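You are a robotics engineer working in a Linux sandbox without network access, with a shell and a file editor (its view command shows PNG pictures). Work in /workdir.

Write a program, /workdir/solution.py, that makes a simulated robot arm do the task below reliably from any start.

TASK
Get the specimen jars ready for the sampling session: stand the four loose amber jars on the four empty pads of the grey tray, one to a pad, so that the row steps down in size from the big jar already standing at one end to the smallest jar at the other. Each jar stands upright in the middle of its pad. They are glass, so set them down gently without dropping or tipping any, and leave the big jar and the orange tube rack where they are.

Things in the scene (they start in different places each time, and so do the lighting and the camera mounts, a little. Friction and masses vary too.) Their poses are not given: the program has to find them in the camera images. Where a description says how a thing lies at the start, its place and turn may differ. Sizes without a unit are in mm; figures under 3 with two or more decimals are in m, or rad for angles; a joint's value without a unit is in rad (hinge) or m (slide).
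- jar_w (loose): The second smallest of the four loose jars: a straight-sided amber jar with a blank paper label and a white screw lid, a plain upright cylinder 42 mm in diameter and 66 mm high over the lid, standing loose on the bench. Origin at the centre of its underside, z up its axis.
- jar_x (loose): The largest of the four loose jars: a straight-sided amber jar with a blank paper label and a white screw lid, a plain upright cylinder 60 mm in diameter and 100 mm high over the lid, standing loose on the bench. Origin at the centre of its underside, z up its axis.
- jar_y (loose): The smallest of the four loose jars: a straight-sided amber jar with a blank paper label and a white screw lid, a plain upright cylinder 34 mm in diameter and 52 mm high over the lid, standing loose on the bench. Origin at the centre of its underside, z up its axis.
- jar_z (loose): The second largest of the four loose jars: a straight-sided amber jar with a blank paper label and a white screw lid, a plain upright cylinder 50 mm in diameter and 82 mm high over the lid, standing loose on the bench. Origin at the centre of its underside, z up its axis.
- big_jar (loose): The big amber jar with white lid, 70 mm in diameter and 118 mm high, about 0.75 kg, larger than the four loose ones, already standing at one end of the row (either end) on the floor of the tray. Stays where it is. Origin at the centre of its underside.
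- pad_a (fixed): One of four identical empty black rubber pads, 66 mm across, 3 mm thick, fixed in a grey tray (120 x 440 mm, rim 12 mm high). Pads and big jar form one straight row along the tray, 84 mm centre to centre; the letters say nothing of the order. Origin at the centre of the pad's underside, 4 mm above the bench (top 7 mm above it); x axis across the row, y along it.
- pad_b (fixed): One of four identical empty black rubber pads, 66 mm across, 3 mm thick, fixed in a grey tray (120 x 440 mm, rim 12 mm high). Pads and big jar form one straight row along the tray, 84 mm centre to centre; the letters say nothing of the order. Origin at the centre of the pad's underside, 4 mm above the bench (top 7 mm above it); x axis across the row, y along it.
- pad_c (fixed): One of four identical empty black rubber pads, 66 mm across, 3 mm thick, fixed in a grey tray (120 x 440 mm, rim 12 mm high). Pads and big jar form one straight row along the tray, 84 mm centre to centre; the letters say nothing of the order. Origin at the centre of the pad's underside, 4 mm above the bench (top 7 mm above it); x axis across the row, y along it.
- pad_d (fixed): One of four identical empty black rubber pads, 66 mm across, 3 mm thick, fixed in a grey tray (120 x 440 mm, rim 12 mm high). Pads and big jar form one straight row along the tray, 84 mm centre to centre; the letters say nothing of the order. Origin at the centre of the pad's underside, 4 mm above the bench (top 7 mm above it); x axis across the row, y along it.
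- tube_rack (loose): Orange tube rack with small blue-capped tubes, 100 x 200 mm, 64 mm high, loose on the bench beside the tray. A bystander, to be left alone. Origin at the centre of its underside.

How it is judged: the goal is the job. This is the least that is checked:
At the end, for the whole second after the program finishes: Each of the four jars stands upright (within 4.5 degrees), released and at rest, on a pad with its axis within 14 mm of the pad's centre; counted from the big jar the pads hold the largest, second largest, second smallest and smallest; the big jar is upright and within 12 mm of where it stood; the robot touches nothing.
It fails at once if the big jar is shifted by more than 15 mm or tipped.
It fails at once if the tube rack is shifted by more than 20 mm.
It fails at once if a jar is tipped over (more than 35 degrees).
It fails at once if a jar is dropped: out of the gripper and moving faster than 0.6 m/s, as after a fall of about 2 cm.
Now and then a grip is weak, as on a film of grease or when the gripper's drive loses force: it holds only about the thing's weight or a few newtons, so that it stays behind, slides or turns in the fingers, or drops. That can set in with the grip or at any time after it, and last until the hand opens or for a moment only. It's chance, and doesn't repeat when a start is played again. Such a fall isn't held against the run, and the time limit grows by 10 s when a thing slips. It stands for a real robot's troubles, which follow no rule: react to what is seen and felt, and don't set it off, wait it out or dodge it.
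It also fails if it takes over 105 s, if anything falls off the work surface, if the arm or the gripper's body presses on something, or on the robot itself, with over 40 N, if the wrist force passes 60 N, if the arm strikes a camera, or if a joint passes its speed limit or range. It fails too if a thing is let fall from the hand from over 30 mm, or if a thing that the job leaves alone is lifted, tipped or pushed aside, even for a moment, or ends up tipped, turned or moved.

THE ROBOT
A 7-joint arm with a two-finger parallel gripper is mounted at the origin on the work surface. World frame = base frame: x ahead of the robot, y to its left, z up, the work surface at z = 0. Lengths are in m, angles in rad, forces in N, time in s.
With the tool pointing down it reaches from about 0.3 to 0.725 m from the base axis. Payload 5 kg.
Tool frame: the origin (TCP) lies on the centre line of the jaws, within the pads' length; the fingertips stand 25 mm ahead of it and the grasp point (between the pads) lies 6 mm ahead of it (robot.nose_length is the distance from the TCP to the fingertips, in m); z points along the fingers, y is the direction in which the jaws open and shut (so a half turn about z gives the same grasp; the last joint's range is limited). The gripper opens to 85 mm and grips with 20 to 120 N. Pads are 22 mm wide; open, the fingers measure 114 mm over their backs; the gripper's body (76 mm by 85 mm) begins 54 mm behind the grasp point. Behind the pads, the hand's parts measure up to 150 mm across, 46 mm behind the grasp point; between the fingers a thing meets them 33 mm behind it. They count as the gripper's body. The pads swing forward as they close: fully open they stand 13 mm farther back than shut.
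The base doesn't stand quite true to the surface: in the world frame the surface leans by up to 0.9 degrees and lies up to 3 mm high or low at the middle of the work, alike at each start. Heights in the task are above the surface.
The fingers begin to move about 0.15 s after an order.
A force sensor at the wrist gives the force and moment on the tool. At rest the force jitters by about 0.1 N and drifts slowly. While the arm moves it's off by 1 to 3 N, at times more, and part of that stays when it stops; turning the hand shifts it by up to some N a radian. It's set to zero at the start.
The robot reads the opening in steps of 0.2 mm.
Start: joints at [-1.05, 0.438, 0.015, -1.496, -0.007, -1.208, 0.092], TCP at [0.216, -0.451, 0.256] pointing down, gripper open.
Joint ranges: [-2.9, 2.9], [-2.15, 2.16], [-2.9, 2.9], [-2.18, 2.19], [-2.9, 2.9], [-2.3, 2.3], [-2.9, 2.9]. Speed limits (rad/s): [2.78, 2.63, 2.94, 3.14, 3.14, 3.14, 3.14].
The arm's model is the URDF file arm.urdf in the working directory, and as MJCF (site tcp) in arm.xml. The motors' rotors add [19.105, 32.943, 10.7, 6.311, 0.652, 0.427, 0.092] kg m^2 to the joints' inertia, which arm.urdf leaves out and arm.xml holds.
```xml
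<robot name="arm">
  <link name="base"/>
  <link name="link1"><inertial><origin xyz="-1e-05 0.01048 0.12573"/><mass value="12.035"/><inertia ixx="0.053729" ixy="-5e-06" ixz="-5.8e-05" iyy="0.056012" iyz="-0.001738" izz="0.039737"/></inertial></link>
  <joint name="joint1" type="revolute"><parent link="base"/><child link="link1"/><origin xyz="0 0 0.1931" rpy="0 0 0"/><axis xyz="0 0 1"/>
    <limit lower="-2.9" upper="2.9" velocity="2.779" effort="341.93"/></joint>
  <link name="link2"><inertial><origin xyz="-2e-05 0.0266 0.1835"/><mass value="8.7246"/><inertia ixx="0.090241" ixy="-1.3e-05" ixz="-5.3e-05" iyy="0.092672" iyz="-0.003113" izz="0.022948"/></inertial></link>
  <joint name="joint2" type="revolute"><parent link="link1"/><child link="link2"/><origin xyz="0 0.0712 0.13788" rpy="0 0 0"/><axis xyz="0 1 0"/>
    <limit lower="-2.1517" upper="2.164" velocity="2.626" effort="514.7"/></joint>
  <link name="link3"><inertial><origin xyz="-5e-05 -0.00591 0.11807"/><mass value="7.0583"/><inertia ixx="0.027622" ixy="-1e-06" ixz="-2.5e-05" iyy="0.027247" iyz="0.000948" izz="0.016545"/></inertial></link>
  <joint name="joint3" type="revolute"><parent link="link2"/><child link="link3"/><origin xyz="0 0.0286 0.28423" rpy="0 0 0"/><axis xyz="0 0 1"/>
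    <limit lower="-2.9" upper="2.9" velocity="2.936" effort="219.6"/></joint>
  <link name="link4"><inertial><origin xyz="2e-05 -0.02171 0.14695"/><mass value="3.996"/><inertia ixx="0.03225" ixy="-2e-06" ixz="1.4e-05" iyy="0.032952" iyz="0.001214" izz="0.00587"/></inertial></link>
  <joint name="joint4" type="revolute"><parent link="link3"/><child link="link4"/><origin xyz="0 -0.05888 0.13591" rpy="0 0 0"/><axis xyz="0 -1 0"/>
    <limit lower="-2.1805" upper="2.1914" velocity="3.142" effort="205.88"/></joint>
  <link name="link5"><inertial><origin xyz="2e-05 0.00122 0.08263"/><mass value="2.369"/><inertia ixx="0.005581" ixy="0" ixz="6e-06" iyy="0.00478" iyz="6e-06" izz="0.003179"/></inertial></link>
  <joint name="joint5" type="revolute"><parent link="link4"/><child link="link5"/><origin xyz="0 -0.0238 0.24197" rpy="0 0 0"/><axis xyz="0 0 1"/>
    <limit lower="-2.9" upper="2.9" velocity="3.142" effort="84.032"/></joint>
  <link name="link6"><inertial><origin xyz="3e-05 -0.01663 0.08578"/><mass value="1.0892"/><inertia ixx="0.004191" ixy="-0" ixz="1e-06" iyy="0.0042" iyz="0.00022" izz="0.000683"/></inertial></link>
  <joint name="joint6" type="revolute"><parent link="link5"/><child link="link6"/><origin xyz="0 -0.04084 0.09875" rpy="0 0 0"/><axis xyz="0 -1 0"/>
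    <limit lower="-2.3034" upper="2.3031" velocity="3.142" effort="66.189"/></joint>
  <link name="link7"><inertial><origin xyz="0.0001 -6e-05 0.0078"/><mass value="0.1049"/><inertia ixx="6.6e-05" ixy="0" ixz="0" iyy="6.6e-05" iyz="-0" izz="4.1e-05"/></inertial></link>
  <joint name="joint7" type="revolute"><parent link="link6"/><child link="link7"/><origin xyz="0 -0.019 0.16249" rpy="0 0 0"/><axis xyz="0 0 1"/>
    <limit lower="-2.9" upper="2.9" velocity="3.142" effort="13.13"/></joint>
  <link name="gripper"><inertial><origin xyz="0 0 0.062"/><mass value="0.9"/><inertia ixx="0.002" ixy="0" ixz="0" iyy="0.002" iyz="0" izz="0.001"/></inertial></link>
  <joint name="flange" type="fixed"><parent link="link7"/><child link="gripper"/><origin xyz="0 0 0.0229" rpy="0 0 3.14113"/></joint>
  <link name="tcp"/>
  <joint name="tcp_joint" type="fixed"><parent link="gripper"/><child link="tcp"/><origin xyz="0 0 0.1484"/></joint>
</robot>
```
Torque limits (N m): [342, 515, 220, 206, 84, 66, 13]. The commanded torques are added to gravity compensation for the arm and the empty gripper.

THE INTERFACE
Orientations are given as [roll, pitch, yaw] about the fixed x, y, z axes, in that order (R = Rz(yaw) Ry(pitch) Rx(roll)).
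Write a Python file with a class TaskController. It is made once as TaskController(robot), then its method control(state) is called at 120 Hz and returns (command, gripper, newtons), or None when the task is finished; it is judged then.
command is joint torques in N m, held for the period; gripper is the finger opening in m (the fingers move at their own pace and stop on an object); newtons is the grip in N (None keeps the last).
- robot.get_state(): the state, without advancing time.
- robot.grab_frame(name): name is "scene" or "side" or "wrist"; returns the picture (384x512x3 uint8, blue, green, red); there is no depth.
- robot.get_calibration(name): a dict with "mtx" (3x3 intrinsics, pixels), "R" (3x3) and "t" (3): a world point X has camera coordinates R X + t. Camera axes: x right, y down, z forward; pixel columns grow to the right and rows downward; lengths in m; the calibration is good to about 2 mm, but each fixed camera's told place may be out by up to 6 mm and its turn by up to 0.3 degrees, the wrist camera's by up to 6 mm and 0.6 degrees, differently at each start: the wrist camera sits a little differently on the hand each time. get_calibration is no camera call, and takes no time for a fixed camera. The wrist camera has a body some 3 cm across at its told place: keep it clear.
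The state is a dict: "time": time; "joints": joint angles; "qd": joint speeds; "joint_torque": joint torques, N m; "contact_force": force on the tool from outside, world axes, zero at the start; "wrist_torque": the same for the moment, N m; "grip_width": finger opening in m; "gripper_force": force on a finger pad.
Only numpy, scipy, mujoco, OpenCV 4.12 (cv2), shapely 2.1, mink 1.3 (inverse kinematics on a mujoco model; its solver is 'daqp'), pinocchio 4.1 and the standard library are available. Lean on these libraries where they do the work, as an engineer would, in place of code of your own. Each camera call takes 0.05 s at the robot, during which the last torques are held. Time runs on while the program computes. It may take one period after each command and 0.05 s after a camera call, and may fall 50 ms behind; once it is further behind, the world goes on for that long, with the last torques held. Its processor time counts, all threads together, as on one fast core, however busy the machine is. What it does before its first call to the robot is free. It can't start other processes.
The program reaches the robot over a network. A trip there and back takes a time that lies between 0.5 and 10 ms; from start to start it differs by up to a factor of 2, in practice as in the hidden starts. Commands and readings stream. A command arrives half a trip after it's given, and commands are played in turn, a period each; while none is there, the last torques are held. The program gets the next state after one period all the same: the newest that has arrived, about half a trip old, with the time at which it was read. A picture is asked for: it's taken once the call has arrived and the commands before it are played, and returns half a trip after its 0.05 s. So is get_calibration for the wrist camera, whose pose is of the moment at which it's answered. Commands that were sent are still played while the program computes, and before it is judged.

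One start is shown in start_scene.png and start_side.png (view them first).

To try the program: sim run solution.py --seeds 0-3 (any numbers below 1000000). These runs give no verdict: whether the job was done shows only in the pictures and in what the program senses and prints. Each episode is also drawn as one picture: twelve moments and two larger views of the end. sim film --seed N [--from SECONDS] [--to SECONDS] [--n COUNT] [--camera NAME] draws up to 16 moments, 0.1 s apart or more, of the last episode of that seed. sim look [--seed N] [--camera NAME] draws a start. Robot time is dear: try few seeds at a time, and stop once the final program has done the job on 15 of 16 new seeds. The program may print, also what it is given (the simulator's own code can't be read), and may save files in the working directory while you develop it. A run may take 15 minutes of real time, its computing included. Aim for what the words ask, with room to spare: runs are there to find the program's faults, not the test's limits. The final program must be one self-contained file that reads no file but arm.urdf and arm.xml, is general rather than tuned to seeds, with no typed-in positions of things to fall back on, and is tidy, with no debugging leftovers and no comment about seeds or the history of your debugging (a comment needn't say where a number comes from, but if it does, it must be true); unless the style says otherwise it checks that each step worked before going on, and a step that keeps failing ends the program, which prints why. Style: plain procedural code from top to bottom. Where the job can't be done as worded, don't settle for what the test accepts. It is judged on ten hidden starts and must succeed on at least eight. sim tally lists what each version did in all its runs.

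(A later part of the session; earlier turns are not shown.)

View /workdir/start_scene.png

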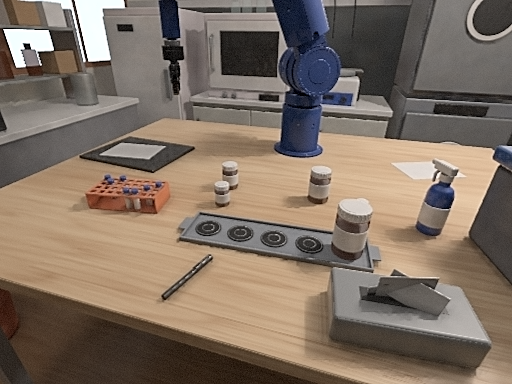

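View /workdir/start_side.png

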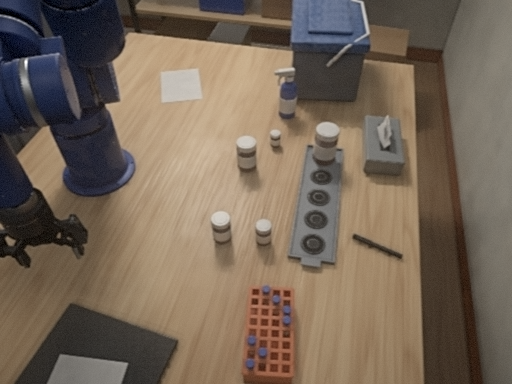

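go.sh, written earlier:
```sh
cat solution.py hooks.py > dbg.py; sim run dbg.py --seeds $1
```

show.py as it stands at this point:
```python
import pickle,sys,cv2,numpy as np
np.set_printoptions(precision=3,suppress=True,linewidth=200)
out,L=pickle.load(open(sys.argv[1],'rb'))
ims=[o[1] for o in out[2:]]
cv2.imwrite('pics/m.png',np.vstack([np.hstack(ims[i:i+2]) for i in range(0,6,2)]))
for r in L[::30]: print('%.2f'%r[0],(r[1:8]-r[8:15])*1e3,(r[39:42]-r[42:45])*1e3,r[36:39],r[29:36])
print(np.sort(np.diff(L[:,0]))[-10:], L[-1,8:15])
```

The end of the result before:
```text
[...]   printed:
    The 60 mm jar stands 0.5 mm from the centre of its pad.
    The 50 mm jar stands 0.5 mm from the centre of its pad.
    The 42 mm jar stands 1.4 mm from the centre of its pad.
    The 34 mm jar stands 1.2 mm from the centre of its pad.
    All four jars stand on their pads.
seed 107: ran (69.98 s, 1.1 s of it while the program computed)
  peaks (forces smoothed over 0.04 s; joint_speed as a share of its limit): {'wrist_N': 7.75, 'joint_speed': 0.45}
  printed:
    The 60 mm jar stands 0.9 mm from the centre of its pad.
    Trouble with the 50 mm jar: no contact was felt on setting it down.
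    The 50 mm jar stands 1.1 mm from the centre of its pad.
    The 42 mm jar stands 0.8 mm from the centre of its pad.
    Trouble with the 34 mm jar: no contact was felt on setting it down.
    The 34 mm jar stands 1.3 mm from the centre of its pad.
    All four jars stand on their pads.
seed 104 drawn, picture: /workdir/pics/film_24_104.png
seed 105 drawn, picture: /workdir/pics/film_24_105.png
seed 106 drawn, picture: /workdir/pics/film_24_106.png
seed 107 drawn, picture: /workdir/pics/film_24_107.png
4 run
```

```bash
cd /workdir; sim film --seed 107 --from 64.5 --to 69.5 --n 12 --camera wrist; sim film --seed 104 --from 52 --to 63 --n 16 --camera wrist
```

```text
picture: /workdir/pics/part_1_107.png
picture: /workdir/pics/part_2_104.png
```

View /workdir/pics/part_1_107.png

View /workdir/pics/part_2_104.png

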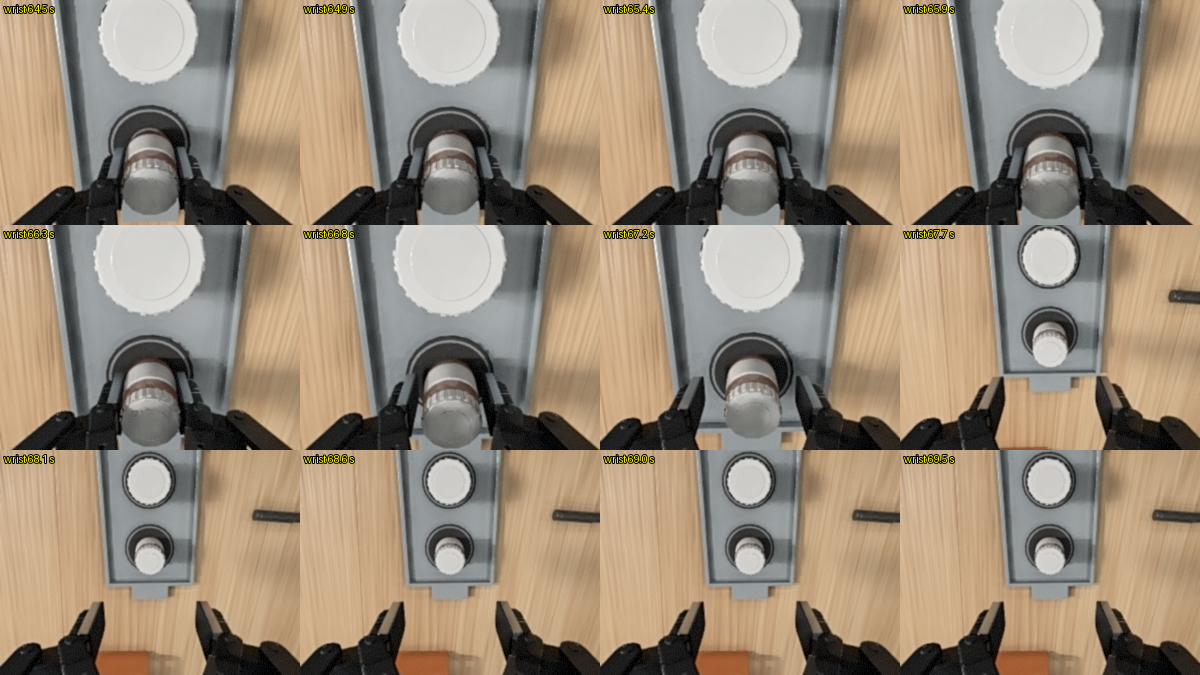

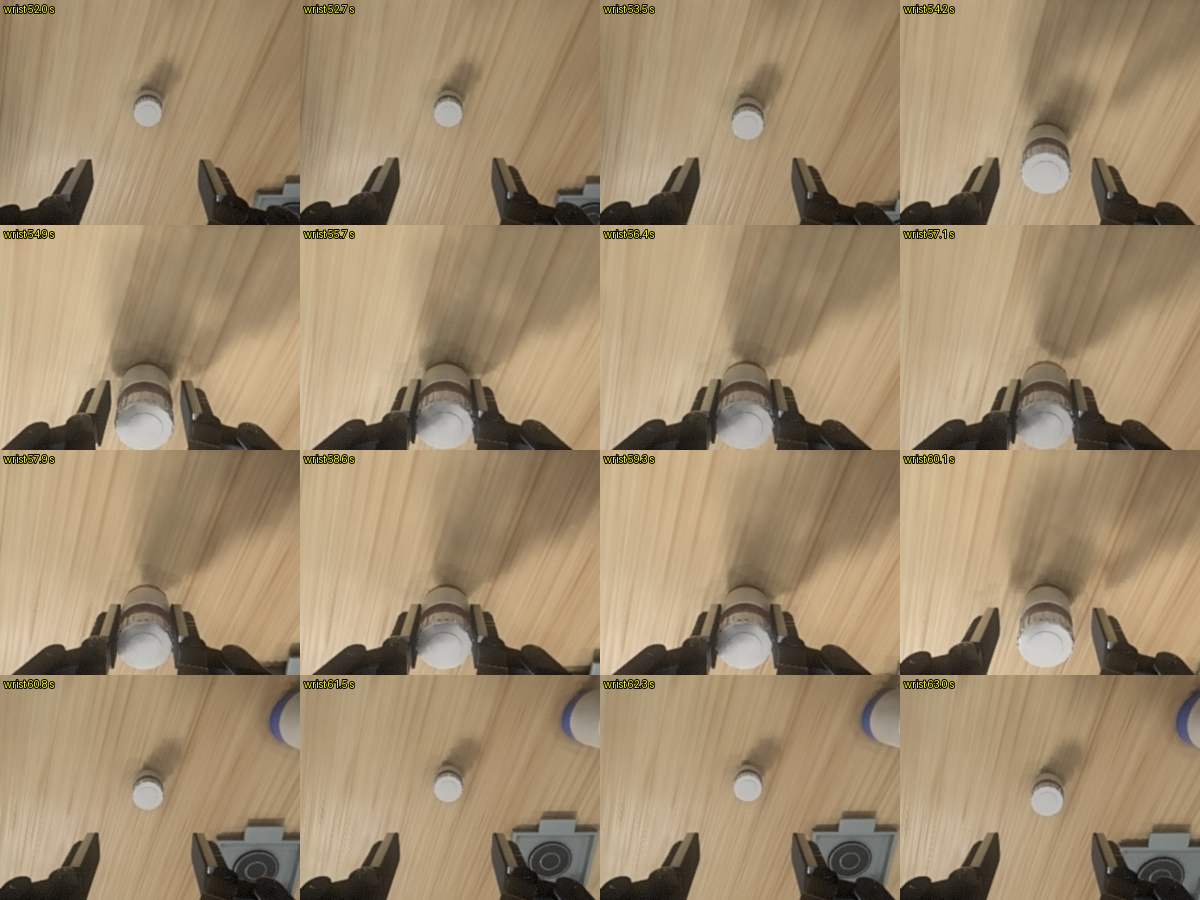

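```bash
cd /workdir; sim run solution.py --seeds 108-111; sim run solution.py --seeds 112-115
```

```text
seed 108: ran (66.32 s, 1.09 s of it while the program computed)
  peaks (forces smoothed over 0.04 s; joint_speed as a share of its limit): {'wrist_N': 8.4, 'joint_speed': 0.45}
  printed:
    The 60 mm jar stands 0.3 mm from the centre of its pad.
    The 50 mm jar stands 1.2 mm from the centre of its pad.
    The 42 mm jar stands 0.8 mm from the centre of its pad.
    The 34 mm jar stands 0.5 mm from the centre of its pad.
    All four jars stand on their pads.
seed 109: ran (65.51 s, 1.23 s of it while the program computed)
  peaks (forces smoothed over 0.04 s; joint_speed as a share of its limit): {'wrist_N': 9.15, 'joint_speed': 0.53}
  printed:
    The 60 mm jar stands 0.5 mm from the centre of its pad.
    The 50 mm jar stands 1.2 mm from the centre of its pad.
    The 42 mm jar stands 0.9 mm from the centre of its pad.
    The 34 mm jar stands 0.2 mm from the centre of its pad.
    All four jars stand on their pads.
seed 110: ran (69.51 s, 1.11 s of it while the program computed)
  peaks (forces smoothed over 0.04 s; joint_speed as a share of its limit): {'wrist_N': 7.85, 'joint_speed': 0.45}
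  printed:
    The 60 mm jar stands 0.7 mm from the centre of its pad.
    The 50 mm jar stands 0.6 mm from the centre of its pad.
    The 42 mm jar stands 0.4 mm from the centre of its pad.
    The 34 mm jar stands 0.5 mm from the centre of its pad.
    All four jars stand on their pads.
seed 111: ran (63.97 s, 0.99 s of it while the program computed)
  peaks (forces smoothed over 0.04 s; joint_speed as a share of its limit): {'wrist_N': 7.11, 'joint_speed': 0.45}
  printed:
    The 60 mm jar stands 0.2 mm from the centre of its pad.
    The 50 mm jar stands 0.4 mm from the centre of its pad.
    The 42 mm jar stands 0.7 mm from the centre of its pad.
    The 34 mm jar stands 0.6 mm from the centre of its pad.
    All four jars stand on their pads.
seed 108 drawn, picture: /workdir/pics/film_28_108.png
seed 109 drawn, picture: /workdir/pics/film_28_109.png
seed 110 drawn, picture: /workdir/pics/film_28_110.png
seed 111 drawn, picture: /workdir/pics/film_28_111.png
4 run
seed 112: ran (66.32 s, 1.77 s of it while the program computed)
  peaks (forces smoothed over 0.04 s; joint_speed as a share of its limit): {'wrist_N': 9.52, 'joint_speed': 0.45}
  printed:
    Trouble with the 50 mm jar: it slipped in the fingers.
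    The 50 mm jar stands 1.7 mm from the centre of its pad.
    The 42 mm jar stands 0.5 mm from the centre of its pad.
    The 34 mm jar stands 0.4 mm from the centre of its pad.
    The 60 mm jar stands 0.5 mm from the centre of its pad.
    All four jars stand on their pads.
seed 113: ran (72.75 s, 1.25 s of it while the program computed)
  peaks (forces smoothed over 0.04 s; joint_speed as a share of its limit): {'wrist_N': 8.09, 'joint_speed': 0.45}
  printed:
    Trouble with the 60 mm jar: it slipped in the fingers.
    The 60 mm jar stands 1.2 mm from the centre of its pad.
    The 42 mm jar stands 0.8 mm from the centre of its pad.
    The 50 mm jar stands 1.1 mm from the centre of its pad.
    The 34 mm jar stands 0.6 mm from the centre of its pad.
    All four jars stand on their pads.
seed 114: ran (67.25 s, 1.52 s of it while the program computed)
  peaks (forces smoothed over 0.04 s; joint_speed as a share of its limit): {'wrist_N': 10.17, 'joint_speed': 0.45}
  printed:
    The 60 mm jar stands 0.1 mm from the centre of its pad.
    The 50 mm jar stands 1.0 mm from the centre of its pad.
    The 34 mm jar stands 0.9 mm from the centre of its pad.
    The 42 mm jar stands 0.4 mm from the centre of its pad.
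    All four jars stand on their pads.
seed 115: ran (68.23 s, 1.57 s of it while the program computed)
  peaks (forces smoothed over 0.04 s; joint_speed as a share of its limit): {'wrist_N': 8.38, 'joint_speed': 0.45}
  printed:
    The 60 mm jar stands 1.2 mm from the centre of its pad.
    The 50 mm jar stands 0.3 mm from the centre of its pad.
    The 42 mm jar stands 0.5 mm from the centre of its pad.
    The 34 mm jar stands 0.6 mm from the centre of its pad.
    All four jars stand on their pads.
seed 112 drawn, picture: /workdir/pics/film_32_112.png
seed 113 drawn, picture: /workdir/pics/film_32_113.png
seed 114 drawn, picture: /workdir/pics/film_32_114.png
seed 115 drawn, picture: /workdir/pics/film_32_115.png
4 run
```

```bash
cd /workdir; python3 - <<'E'
import cv2,glob,numpy as np
T=[]
for s in range(100,116):
    im=cv2.imread(glob.glob(f'pics/film_*_{s}.png')[0])
    a=im[70:190,30:280];b=im[520:640,930:1180]
    t=cv2.resize(np.vstack([a,b]),None,fx=2,fy=2,interpolation=cv2.INTER_CUBIC);cv2.putText(t,str(s),(5,25),0,.8,(0,0,255),2);T.append(t)
cv2.imwrite('pics/m.png',np.vstack([np.hstack(T[i:i+4]) for i in range(0,16,4)]))
E
sim film --seed 112 --from 17 --to 24.5 --n 16 --camera wrist; sim film --seed 113 --from 16.5 --to 24 --n 16 --camera wrist; sim tally
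```

View /workdir/pics/m.png

View /workdir/pics/part_3_112.png

View /workdir/pics/part_4_113.png

```text
picture: /workdir/pics/part_3_112.png
picture: /workdir/pics/part_4_113.png
version 1, probe.py: 1 runs, on seeds 1; peak wrist force 0 N, highest fall 0 mm, largest shift of a thing to be left alone 0 mm
version 2, base.py: 1 runs, on seeds 1; peak wrist force 5 N, highest fall 0 mm, largest shift of a thing to be left alone 0 mm
version 3, base.py: 5 runs, on seeds 2-6; peak wrist force 5 N, highest fall 0 mm, largest shift of a thing to be left alone 0 mm
version 4, dbg.py: 2 runs, on seeds 1-2; peak wrist force 51 N, highest fall 0 mm, largest shift of a thing to be left alone 0 mm
version 5, dbg.py: 2 runs, on seeds 3-4; peak wrist force 24 N, highest fall 0 mm, largest shift of a thing to be left alone 0 mm
version 6, dbg.py: 4 runs, on seeds 5-8; peak wrist force 10 N, highest fall 0 mm, largest shift of a thing to be left alone 0 mm
version 7, dbg.py: 1 runs, on seeds 9; peak wrist force 9 N, highest fall 0 mm, largest shift of a thing to be left alone 0 mm
version 8, solution.py as it stands: 16 runs, on seeds 100-115; peak wrist force 11 N, highest fall 0 mm, largest shift of a thing to be left alone 0 mm
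```

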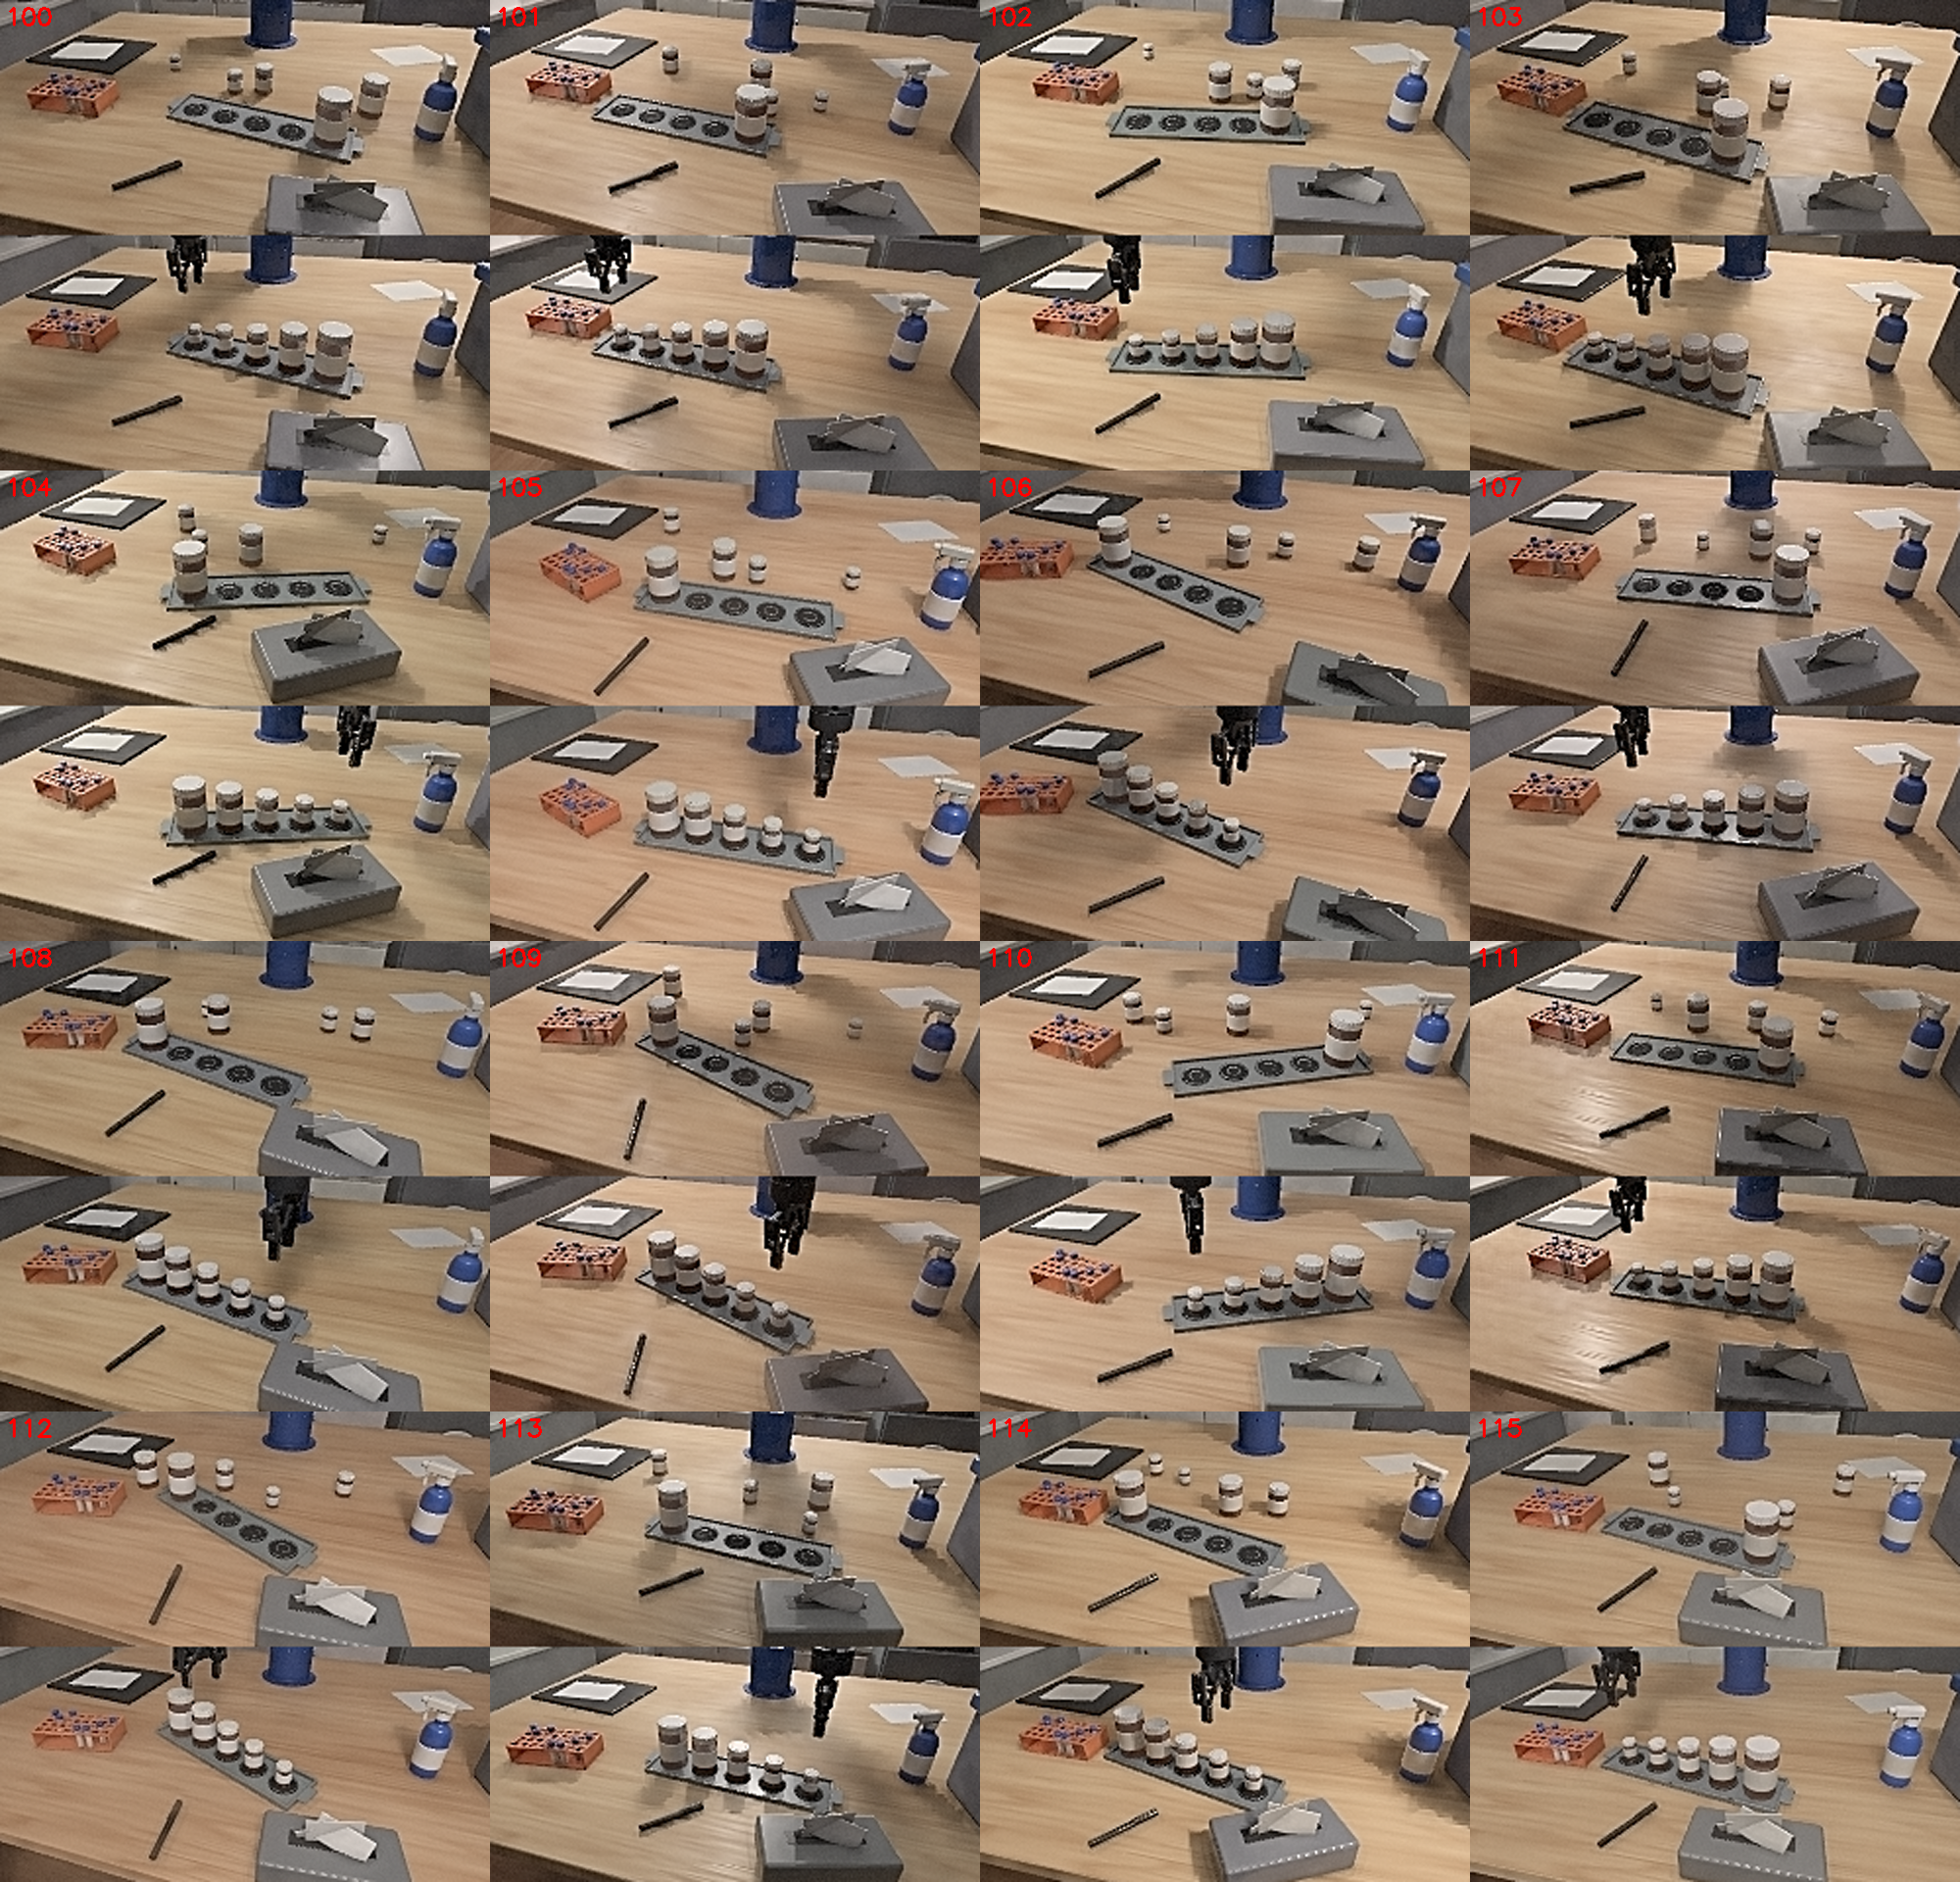

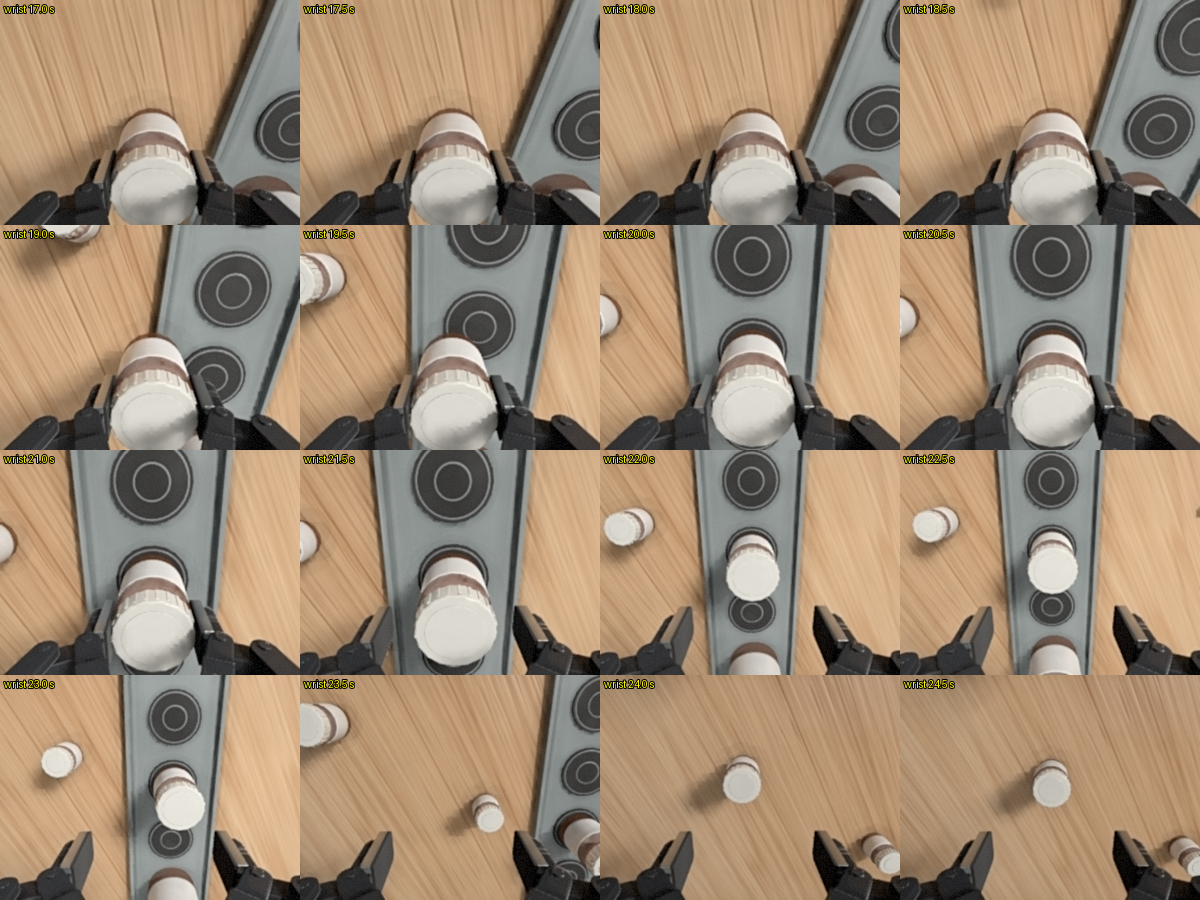

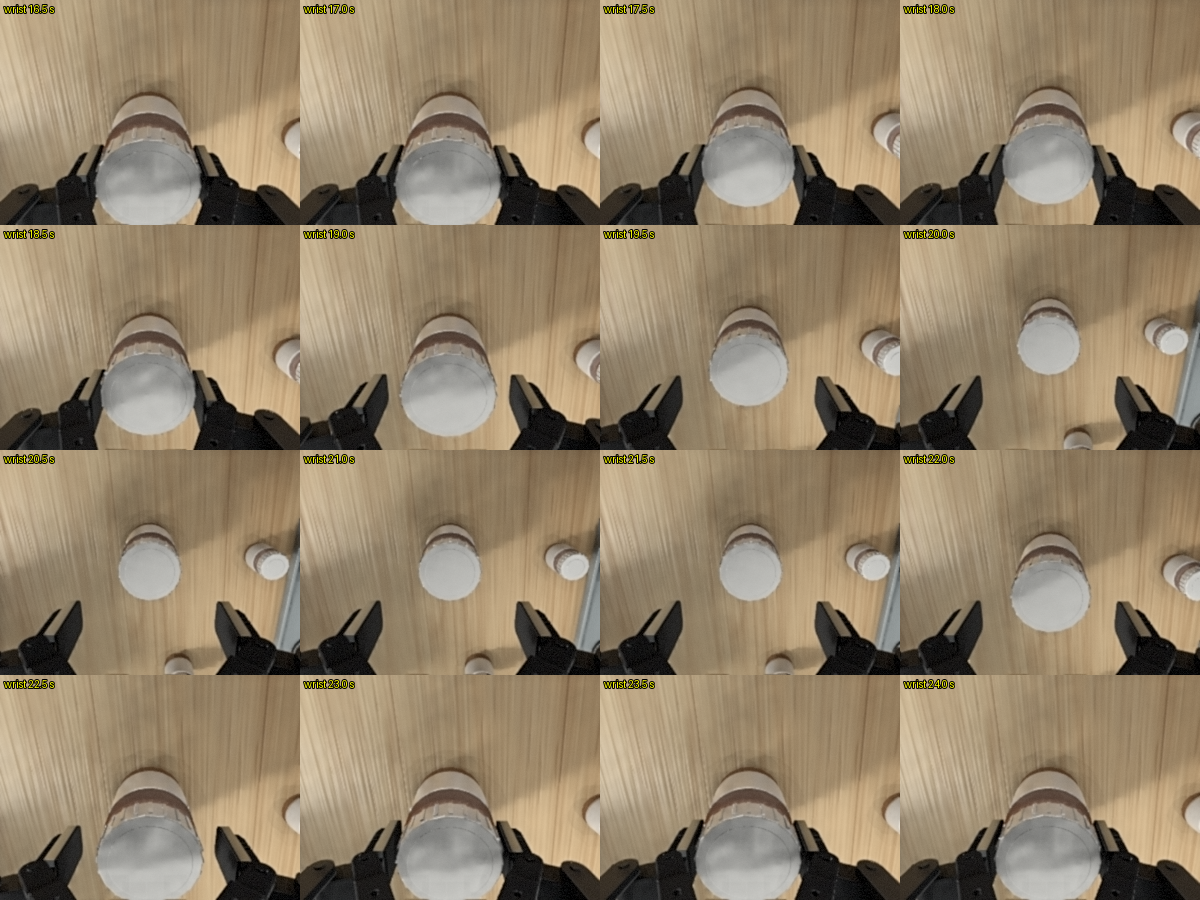

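```bash
cd /workdir; rm -rf an.py base.py bench.py dbg.py ed.py fr.py go.sh hooks.py inj.py miss.py off.py oldsol.py probe.py show.py sm.py vis.py vs.py d r __pycache__; ls; sim tally | tail -1
```

```text
arm.urdf
arm.xml
pics
solution.py
start_scene.png
start_side.png
version 8, solution.py as it stands: 16 runs, on seeds 100-115; peak wrist force 11 N, highest fall 0 mm, largest shift of a thing to be left alone 0 mm
```

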